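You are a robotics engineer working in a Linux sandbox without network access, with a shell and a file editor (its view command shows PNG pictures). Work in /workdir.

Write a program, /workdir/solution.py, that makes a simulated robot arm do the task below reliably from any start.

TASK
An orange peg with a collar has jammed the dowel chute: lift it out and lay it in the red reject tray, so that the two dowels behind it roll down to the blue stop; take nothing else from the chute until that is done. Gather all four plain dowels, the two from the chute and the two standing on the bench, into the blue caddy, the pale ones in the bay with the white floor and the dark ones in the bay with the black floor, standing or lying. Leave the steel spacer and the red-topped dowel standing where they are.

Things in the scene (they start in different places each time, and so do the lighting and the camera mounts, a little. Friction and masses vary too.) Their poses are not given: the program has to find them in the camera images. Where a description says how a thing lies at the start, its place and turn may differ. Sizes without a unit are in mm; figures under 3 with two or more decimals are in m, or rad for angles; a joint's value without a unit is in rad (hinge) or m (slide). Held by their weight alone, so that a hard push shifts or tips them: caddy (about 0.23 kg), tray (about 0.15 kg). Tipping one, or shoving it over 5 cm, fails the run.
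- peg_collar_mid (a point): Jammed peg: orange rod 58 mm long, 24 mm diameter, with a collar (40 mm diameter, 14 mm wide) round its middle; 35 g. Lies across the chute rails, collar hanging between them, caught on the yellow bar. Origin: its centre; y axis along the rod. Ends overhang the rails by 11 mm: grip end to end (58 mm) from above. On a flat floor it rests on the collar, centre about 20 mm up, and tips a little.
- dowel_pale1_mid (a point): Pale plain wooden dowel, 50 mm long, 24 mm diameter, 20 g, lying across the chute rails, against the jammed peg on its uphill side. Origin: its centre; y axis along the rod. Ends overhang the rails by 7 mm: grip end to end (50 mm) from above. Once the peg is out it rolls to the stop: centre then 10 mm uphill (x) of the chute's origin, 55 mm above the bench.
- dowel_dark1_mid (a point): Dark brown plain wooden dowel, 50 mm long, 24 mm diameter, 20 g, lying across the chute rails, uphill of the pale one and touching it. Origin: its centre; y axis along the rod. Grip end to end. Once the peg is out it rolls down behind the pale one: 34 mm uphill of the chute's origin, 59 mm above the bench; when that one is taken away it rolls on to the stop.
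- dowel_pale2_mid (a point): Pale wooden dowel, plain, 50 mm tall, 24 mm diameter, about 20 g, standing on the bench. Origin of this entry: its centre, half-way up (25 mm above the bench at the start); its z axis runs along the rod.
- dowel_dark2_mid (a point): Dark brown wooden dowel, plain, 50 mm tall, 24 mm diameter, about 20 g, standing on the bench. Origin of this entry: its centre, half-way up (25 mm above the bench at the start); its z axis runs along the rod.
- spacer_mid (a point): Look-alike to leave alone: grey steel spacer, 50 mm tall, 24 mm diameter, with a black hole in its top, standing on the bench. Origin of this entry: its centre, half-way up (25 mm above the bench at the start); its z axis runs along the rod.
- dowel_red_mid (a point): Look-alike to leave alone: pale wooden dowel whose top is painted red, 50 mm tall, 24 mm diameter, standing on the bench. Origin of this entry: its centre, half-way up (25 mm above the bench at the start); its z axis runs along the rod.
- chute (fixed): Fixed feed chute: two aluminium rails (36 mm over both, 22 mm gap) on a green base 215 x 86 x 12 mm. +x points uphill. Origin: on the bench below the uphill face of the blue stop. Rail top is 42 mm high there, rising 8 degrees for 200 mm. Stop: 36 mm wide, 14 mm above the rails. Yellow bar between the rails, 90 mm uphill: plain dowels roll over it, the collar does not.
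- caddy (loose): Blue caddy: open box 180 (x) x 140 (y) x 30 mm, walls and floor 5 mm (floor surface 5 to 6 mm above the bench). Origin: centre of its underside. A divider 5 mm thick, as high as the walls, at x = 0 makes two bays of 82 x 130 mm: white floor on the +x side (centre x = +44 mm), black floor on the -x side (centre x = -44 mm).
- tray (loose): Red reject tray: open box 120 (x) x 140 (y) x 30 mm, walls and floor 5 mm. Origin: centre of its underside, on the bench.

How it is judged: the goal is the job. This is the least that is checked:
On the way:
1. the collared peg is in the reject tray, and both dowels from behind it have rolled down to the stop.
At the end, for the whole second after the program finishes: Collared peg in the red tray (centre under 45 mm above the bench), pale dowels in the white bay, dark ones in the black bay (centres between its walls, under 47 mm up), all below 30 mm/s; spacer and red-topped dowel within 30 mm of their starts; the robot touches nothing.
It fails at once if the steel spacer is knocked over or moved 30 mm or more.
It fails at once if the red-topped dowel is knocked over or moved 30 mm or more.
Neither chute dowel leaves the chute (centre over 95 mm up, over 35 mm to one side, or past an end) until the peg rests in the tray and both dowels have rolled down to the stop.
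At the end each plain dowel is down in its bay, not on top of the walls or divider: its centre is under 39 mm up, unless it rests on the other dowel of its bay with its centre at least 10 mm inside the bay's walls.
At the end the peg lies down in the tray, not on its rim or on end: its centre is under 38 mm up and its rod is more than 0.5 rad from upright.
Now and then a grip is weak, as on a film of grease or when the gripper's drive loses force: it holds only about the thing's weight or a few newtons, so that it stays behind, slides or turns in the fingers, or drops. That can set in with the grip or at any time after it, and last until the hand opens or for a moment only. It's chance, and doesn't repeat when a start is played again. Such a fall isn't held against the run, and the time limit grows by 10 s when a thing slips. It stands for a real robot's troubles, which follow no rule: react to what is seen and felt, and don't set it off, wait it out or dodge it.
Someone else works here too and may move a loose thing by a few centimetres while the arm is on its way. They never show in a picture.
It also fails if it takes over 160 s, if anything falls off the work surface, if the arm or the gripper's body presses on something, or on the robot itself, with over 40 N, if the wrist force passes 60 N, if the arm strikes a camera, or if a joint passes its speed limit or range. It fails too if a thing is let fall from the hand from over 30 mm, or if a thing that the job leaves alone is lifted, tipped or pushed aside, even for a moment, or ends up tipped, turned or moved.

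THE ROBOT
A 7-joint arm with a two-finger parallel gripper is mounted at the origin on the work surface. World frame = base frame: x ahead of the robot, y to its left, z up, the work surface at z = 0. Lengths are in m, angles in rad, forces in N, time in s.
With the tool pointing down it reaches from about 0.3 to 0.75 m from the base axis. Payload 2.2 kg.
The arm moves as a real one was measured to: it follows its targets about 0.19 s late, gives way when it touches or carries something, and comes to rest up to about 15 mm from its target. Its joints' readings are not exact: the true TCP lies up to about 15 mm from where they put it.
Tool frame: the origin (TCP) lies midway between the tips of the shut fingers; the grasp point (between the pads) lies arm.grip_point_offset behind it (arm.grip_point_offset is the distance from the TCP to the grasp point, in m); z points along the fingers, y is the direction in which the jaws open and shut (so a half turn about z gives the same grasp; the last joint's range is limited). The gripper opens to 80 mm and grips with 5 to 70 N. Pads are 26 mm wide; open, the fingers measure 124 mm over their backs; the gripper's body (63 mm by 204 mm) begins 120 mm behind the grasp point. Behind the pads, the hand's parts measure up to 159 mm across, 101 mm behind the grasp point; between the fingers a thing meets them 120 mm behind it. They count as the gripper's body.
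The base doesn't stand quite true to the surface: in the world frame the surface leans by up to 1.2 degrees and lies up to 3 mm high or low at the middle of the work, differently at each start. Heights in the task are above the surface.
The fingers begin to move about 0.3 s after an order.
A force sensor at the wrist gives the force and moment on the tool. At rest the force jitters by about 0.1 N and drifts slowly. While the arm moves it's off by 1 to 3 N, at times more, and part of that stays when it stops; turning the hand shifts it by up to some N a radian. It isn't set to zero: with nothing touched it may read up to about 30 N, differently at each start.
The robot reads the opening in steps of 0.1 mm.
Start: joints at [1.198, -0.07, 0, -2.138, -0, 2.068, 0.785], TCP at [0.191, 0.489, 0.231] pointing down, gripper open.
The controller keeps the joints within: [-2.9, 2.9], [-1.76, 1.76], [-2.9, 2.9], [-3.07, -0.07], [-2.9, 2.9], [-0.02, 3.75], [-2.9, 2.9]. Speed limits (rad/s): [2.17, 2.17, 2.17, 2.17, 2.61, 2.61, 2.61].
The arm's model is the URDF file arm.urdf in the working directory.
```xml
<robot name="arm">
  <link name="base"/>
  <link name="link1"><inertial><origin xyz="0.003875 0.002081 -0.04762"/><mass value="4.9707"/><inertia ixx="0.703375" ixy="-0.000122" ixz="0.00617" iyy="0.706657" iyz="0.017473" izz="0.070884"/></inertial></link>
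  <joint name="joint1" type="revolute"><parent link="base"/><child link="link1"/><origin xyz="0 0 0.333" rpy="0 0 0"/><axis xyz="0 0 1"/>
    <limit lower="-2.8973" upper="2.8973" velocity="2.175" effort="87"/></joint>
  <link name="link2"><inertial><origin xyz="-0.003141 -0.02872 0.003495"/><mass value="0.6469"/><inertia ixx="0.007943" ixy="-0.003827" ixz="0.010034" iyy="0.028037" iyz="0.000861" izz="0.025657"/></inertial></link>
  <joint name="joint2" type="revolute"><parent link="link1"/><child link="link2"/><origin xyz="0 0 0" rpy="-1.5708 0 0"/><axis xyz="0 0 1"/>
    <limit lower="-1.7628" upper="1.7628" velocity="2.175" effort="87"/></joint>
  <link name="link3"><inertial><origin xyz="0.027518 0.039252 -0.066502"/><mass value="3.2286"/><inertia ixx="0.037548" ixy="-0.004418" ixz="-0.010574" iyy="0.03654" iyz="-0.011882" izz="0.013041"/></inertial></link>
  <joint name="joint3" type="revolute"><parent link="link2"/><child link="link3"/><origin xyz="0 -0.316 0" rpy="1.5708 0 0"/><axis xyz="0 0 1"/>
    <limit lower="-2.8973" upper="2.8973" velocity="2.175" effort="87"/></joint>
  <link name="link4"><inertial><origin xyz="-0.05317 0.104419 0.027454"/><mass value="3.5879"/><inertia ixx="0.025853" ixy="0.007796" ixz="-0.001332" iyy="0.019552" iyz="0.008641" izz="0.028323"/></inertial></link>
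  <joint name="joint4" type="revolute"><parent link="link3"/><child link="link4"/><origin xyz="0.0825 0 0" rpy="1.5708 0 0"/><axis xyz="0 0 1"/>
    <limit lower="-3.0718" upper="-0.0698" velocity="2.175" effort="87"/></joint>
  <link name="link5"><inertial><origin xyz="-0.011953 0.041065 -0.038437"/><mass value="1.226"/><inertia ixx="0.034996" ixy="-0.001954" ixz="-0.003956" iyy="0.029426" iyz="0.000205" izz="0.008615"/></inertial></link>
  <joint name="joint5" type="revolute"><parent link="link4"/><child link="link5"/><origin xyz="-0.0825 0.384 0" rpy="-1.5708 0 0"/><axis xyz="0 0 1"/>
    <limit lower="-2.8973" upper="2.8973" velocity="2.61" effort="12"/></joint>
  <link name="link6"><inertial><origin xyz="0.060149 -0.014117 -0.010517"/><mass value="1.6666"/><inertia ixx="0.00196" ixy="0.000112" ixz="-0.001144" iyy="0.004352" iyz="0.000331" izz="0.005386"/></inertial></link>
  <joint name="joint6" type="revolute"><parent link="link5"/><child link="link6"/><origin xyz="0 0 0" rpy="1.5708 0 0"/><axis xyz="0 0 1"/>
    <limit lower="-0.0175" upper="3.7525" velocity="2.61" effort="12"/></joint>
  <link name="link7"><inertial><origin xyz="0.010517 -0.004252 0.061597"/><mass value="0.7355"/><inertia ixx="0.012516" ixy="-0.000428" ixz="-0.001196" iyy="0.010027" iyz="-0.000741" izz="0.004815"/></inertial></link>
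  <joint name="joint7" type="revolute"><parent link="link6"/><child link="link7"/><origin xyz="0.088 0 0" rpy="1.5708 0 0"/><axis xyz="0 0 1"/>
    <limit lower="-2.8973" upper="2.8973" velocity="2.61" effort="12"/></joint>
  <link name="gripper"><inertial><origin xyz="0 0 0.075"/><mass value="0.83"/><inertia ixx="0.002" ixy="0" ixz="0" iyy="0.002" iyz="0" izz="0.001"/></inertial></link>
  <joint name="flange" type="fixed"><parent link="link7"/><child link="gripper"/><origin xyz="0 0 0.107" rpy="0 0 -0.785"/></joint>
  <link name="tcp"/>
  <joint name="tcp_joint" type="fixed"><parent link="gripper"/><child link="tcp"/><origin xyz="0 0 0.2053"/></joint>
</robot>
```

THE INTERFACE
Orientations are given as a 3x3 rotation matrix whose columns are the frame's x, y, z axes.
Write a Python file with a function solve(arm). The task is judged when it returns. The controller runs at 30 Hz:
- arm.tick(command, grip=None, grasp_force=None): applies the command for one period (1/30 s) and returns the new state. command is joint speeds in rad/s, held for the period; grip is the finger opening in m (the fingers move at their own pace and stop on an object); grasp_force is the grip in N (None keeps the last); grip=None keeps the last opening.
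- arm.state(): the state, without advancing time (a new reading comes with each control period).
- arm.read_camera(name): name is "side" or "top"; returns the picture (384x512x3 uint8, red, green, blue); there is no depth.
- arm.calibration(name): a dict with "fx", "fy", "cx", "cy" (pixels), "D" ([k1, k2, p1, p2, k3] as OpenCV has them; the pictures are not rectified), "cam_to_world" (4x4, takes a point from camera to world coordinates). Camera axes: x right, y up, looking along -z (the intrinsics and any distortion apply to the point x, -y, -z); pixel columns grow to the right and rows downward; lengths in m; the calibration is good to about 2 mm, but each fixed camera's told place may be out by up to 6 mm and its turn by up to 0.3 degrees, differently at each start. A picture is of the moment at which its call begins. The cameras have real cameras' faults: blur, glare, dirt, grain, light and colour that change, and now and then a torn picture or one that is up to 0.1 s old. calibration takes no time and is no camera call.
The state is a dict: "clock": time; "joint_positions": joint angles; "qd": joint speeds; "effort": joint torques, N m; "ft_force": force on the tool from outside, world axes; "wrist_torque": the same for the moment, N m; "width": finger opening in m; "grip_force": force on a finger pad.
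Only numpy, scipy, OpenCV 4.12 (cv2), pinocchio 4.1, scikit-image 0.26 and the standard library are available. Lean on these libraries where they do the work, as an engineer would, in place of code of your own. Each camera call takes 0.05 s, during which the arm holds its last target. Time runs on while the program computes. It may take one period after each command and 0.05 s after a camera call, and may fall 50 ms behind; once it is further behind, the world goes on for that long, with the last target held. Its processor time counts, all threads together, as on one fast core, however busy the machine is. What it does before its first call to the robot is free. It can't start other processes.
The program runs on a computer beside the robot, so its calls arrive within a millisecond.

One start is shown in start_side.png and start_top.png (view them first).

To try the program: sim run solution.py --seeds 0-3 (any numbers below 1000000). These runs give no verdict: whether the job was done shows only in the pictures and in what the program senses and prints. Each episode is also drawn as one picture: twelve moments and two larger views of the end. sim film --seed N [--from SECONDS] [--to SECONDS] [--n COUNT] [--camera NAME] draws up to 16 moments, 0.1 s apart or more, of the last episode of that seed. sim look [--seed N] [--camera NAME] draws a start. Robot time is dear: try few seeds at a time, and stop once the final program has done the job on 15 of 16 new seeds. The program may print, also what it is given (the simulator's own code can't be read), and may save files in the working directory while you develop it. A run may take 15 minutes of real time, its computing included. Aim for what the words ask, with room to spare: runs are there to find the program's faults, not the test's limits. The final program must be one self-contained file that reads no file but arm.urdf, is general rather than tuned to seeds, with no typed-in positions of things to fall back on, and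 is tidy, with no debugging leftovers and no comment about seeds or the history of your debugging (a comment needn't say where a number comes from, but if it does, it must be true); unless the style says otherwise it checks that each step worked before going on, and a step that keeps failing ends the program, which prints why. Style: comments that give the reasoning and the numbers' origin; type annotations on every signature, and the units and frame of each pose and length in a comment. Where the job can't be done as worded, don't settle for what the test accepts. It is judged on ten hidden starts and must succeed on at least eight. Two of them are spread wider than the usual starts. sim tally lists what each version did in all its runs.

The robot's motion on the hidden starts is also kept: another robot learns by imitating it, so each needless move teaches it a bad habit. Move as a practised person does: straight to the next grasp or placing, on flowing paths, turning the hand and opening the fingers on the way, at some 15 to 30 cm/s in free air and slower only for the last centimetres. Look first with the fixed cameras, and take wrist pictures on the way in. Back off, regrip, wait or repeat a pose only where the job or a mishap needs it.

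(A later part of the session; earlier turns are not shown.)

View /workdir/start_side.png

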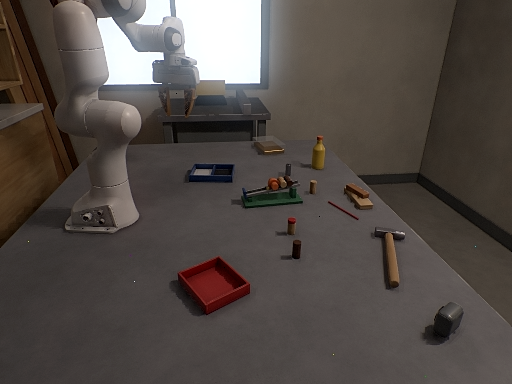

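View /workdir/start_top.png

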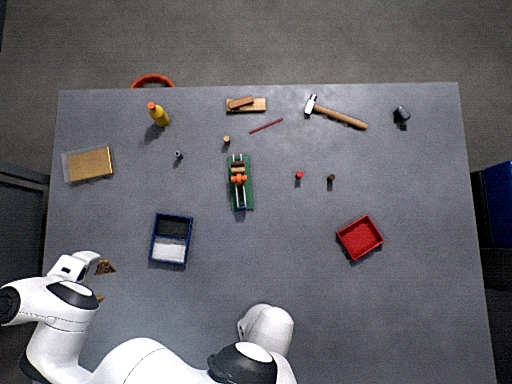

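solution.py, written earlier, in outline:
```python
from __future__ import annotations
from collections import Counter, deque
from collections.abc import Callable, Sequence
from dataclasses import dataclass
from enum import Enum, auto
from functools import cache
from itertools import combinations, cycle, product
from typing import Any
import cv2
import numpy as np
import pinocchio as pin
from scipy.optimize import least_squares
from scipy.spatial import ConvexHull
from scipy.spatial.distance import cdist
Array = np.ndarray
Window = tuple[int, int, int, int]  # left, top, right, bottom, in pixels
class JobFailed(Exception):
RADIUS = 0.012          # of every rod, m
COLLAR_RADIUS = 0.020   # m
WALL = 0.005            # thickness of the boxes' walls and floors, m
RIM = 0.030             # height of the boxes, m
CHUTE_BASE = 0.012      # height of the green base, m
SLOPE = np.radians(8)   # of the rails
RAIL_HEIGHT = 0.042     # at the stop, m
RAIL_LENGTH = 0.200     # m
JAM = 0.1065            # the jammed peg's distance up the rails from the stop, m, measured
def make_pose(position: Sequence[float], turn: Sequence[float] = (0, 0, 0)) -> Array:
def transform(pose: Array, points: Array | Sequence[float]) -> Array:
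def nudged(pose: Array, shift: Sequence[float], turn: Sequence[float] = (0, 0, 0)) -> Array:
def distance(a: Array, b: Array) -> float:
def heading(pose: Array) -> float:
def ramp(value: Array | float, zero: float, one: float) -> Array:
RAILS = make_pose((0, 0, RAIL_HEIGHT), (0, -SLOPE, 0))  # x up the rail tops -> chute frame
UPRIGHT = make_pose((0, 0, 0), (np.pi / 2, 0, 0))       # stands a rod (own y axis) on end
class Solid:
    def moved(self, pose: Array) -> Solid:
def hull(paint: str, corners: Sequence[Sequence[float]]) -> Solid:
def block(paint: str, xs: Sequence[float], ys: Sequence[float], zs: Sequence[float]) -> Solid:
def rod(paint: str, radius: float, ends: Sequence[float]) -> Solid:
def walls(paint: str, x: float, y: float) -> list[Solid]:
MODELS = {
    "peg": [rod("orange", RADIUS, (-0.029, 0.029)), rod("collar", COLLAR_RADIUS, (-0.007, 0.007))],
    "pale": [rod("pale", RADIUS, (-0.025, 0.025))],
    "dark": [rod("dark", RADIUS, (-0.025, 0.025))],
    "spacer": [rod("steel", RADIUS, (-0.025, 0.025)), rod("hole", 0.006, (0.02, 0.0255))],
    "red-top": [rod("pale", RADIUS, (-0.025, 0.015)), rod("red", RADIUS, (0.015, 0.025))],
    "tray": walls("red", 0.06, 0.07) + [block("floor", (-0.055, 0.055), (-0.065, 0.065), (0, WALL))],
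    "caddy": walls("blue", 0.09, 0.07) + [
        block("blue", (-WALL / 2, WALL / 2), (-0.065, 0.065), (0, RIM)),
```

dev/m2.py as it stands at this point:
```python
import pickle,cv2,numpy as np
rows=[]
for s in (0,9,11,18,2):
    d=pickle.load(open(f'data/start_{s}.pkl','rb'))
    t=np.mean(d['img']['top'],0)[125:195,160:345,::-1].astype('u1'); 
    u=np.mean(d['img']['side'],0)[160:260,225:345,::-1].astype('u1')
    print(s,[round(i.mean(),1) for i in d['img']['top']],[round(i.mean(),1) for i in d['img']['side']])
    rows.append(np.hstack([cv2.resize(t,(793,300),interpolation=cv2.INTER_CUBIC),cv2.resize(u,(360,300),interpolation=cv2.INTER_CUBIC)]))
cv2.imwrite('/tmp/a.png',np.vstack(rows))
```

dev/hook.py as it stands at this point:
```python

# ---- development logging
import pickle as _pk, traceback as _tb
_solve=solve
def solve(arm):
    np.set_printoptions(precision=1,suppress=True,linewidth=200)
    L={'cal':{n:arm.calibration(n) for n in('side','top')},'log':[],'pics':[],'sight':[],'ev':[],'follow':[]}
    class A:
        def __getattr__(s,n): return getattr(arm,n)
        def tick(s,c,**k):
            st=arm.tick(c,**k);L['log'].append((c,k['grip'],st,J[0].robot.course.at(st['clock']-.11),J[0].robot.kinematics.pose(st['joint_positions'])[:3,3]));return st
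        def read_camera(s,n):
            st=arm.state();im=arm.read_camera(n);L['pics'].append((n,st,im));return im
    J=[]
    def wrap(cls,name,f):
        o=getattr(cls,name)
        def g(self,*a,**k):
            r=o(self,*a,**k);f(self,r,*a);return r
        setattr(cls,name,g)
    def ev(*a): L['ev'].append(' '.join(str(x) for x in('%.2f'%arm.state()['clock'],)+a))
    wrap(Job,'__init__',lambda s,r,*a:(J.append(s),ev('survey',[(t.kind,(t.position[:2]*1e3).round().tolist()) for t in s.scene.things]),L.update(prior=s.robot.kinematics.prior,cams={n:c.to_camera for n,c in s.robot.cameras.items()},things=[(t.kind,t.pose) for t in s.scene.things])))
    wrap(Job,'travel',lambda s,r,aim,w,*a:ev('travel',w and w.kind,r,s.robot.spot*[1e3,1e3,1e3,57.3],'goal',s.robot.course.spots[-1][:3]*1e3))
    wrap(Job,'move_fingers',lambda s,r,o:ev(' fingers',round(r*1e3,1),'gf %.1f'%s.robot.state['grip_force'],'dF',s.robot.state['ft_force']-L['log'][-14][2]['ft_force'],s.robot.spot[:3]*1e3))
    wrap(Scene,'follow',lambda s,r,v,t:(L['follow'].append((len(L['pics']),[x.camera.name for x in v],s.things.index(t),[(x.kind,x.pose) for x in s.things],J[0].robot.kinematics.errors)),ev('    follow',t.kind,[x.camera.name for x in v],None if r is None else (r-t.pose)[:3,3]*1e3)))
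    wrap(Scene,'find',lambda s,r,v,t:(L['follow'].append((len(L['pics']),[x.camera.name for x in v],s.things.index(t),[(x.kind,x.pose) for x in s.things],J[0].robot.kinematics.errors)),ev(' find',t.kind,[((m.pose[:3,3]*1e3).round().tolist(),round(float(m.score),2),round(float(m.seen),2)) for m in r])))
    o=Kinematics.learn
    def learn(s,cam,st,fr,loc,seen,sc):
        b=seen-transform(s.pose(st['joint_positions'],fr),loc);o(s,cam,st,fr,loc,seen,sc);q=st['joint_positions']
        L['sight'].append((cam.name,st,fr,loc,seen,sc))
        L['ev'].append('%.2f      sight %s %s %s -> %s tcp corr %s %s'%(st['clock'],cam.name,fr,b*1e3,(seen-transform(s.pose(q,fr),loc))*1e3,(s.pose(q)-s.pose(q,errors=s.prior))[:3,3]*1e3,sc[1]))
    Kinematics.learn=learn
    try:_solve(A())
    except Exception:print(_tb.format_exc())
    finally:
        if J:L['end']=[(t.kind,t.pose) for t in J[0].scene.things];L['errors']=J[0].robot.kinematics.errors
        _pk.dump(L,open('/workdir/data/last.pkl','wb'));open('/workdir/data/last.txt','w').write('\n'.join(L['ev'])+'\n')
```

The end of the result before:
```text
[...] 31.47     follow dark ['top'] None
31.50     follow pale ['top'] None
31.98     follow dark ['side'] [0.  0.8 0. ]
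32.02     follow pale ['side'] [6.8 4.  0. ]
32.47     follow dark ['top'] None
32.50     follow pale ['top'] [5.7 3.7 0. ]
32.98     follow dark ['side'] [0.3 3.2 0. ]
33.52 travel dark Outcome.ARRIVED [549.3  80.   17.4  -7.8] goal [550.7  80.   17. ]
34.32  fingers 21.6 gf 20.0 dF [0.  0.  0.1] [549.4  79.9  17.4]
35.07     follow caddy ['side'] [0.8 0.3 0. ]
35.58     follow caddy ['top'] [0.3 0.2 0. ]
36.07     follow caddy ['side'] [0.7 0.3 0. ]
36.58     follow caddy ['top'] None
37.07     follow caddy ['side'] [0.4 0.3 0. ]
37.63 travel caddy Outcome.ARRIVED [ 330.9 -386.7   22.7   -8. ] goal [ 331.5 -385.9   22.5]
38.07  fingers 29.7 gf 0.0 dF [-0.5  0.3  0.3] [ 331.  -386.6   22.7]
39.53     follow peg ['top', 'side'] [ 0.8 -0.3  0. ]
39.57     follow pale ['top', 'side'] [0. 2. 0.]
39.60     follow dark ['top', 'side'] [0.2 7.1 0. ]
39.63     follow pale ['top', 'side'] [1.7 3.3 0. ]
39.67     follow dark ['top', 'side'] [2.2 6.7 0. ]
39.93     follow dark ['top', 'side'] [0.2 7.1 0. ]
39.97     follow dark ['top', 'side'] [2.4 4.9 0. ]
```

```bash
cd /workdir; wc -l solution.py; grep -v sight data/run_2.txt | tail -32;  grep -v sight data/run_4.txt | tail -32
cat > dev/rp.py <<'E'
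import sys;sys.path.insert(0,'.')
import pickle,numpy as np,cv2,solution as S
from solution import *
np.set_printoptions(precision=1,suppress=True,linewidth=200)
class Fake:
    def __init__(s,L):s.L=L;s.i=0
    def calibration(s,n):return s.L['cal'][n]
    def state(s):return s.L['pics'][s.i][1]
    def read_camera(s,n):return s.L['pics'][s.i][2]
def load(seed):
    L=pickle.load(open(f'data/run_{seed}.pkl','rb'));r=Robot(Fake(L));r.step=lambda **k:None
    for n,c in r.cameras.items():c.place(L['cams'][n])
    r.kinematics.prior=L['prior'];r.kinematics.errors=L['errors'];r.kinematics.sightings=[0]*20
    return L,r
def view(r,i):
    r.arm.i=i;r.state=r.arm.state();return r.look(r.arm.L['pics'][i][0])
def scene(th):
    s=Scene.__new__(Scene);s.things=[Thing(*t) for t in th];s.chute,s.tray,s.caddy=s.things[:3];s.pieces=[t for t in s.things if t.kind in FLOORS];return s
def follows(seed):
    L,r=load(seed)
    for n,names,k,th,err in L['follow']:
        r.kinematics.errors=err;V=[view(r,i) for i in range(n-len(names),n)];s=scene(th)
        yield r.now,V,s,(s.things[k] if isinstance(k,int) else Thing(*k))
def tile(v,s,t,txt='',p=None):
    u=v.camera.project(t.position).round().astype(int);w=(*(u-20),*(u+20));m=crop(s.masked([v],t,1 if s.up_the_rails(t) else t.position[2])[0][1],w)
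    a=np.clip(crop(v.image,w)[...,::-1]*150,0,255);b=np.dstack([(1-m)*120,v.evidence(t.model[0].paint,w)*255,0*m])
    im=cv2.resize(np.hstack([a,b]).astype('u1'),None,fx=4,fy=4,interpolation=cv2.INTER_NEAREST);cv2.putText(im,txt,(162,12),0,.4,(255,255,255))
    if p is not None:cv2.circle(im,tuple(((v.camera.project(p[:3,3])-u+20.5)*4).astype(int)),2,(0,255,0),-1)
    return im
def sheet(out,n=5):
    while len(out)%n:out.append(out[0]*0)
    cv2.imwrite('/tmp/a.png',np.vstack([np.hstack(out[i:i+n]) for i in range(0,len(out),n)]))
if __name__=='__main__':
    out=[]
    for a in sys.argv[1:]:
        seed,kind,t0,t1=a.split(':')
        for now,V,s,t in follows(seed):
            if t.kind==kind and float(t0)<now<float(t1):
                p=s.follow(V,t);out+=[tile(v,s,t,f'{seed} {now:.1f} {v.camera.name}',p) for v in V]
    sheet(out[:40])
E
sed -i 's/s.things.index(t)/(s.things.index(t) if t in s.things else (t.kind,t.pose))/g' dev/hook.py
python3 dev/rp.py 0:peg:9:13 2:peg:7:14 4:peg:8:15 0:pale:18:18.5 0:dark:17:18 0:dark:39:39.6
```

View /tmp/a.png

```text
1368 solution.py
0.88 survey [('chute', [467.0, 84.0]), ('tray', [503.0, 286.0]), ('caddy', [428.0, -185.0]), ('peg', [570.0, 71.0]), ('pale', [602.0, 67.0]), ('dark', [625.0, 64.0]), ('pale', [676.0, -161.0]), ('dark', [626.0, 278.0]), ('red-top', [616.0, 205.0]), ('spacer', [667.0, -304.0])]
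1.59     follow peg ['side'] [ 0.7 -0.1  0.1]
2.11     follow peg ['top'] [ 0.1 -0.   0. ]
2.59     follow peg ['side'] [ 0.7 -0.1  0.1]
3.11     follow peg ['top'] None
3.59     follow peg ['side'] [ 1.3 -0.2  0.2]
4.16 travel peg Outcome.ARRIVED [568.   71.2  56.   -7. ] goal [567.6  71.5  56.7]
4.83  fingers 56.1 gf 20.0 dF [0.4 0.4 0. ] [568.   71.2  56. ]
5.67     follow tray ['side'] [16.5 -7.6  0. ]
5.79     follow tray ['side'] [16.1 -7.5  0. ]
6.64     follow tray ['side'] [ 0.8 -0.6  0. ]
6.67     follow pale ['side'] [-121.2   14.9  -17.2]
6.71     follow dark ['side'] [-122.9   15.1  -17.4]
7.21 travel tray Outcome.ARRIVED [518.5 278.1  13.5  -7. ] goal [519.6 278.2  12.5]
7.64  fingers 64.2 gf 0.0 dF [-0.3 -0.1  0.2] [518.8 278.   13.7]
8.32     follow dark ['side'] [ 0.2 -0.   0. ]
8.36     follow peg ['side'] None
8.84     follow dark ['top'] None
8.88     follow peg ['top'] None
9.32     follow dark ['side'] [-0.1  0.  -0. ]
9.36     follow peg ['side'] None
9.89 travel dark Outcome.ARRIVED [506.6  78.2  50.1  -7.1] goal [507.7  78.8  51.1]
11.19     follow peg ['top', 'side'] [2.9 3.2 0. ]
11.22     follow pale ['top', 'side'] [ 0.4 -0.   0.1]
11.26     follow dark ['top', 'side'] [-0.1 -0.4  0. ]
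0.97 survey [('chute', [476.0, 59.0]), ('tray', [331.0, 345.0]), ('caddy', [390.0, -328.0]), ('peg', [579.0, 46.0]), ('pale', [610.0, 41.0]), ('dark', [634.0, 38.0]), ('pale', [577.0, 238.0]), ('dark', [606.0, -185.0]), ('red-top', [589.0, 307.0]), ('spacer', [661.0, -146.0])]
1.79     follow peg ['side'] [ 1.1 -0.1  0.2]
2.27     follow peg ['top'] [-1.9  0.3 -0.3]
2.79     follow peg ['side'] [ 1.5 -0.2  0.2]
3.27     follow peg ['top'] None
3.79     follow peg ['side'] [ 1.1 -0.1  0.2]
4.36 travel peg Outcome.ARRIVED [577.   48.   57.   -7.5] goal [576.3  45.8  56.7]
5.03  fingers 56.1 gf 20.0 dF [-0.   0.4  0.5] [576.7  46.6  56.7]
5.97     follow tray ['top'] [ 1.  -0.2  0. ]
6.01     follow pale ['top'] None
6.04     follow dark ['top'] None
6.49     follow tray ['side'] [-1.   0.7  0. ]
6.53     follow pale ['side'] [-121.1   15.9  -17.2]
6.56     follow dark ['side'] [-120.3   15.8  -17. ]
6.97     follow tray ['top'] None
7.49     follow tray ['side'] [-0.7  0.4  0. ]
7.83 travel tray Outcome.TOUCHED [329.  345.   19.6  -7.4] goal [328.8 344.8  19.6]
8.03     follow tray ['top', 'side'] [-0.2  1.8  0. ]
8.46  fingers 63.8 gf 0.0 dF [ 0.   0.7 -2.3] [330.2 346.5  19.2]
9.18     follow dark ['top'] [-0.2  0.  -0. ]
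9.21     follow peg ['top'] None
9.69     follow dark ['side'] [-1.6  0.2 -0.2]
9.72     follow peg ['side'] [-8.   2.4  0. ]
10.18     follow dark ['top'] [-0.2  0.  -0. ]
10.21     follow peg ['top'] None
10.69     follow dark ['side'] [-2.   0.3 -0.3]
10.72     follow peg ['side'] [-6.5 -4.4  0. ]
11.22 travel dark Outcome.ARRIVED [519.6  52.8  51.3  -7.6] goal [519.   53.4  51.5]
12.53     follow peg ['top', 'side'] [-3.3 -1.6  0. ]
12.56     follow pale ['top', 'side'] [-1.1  0.1 -0.2]
12.59     follow dark ['top', 'side'] [ 0. -0.  0.]
```

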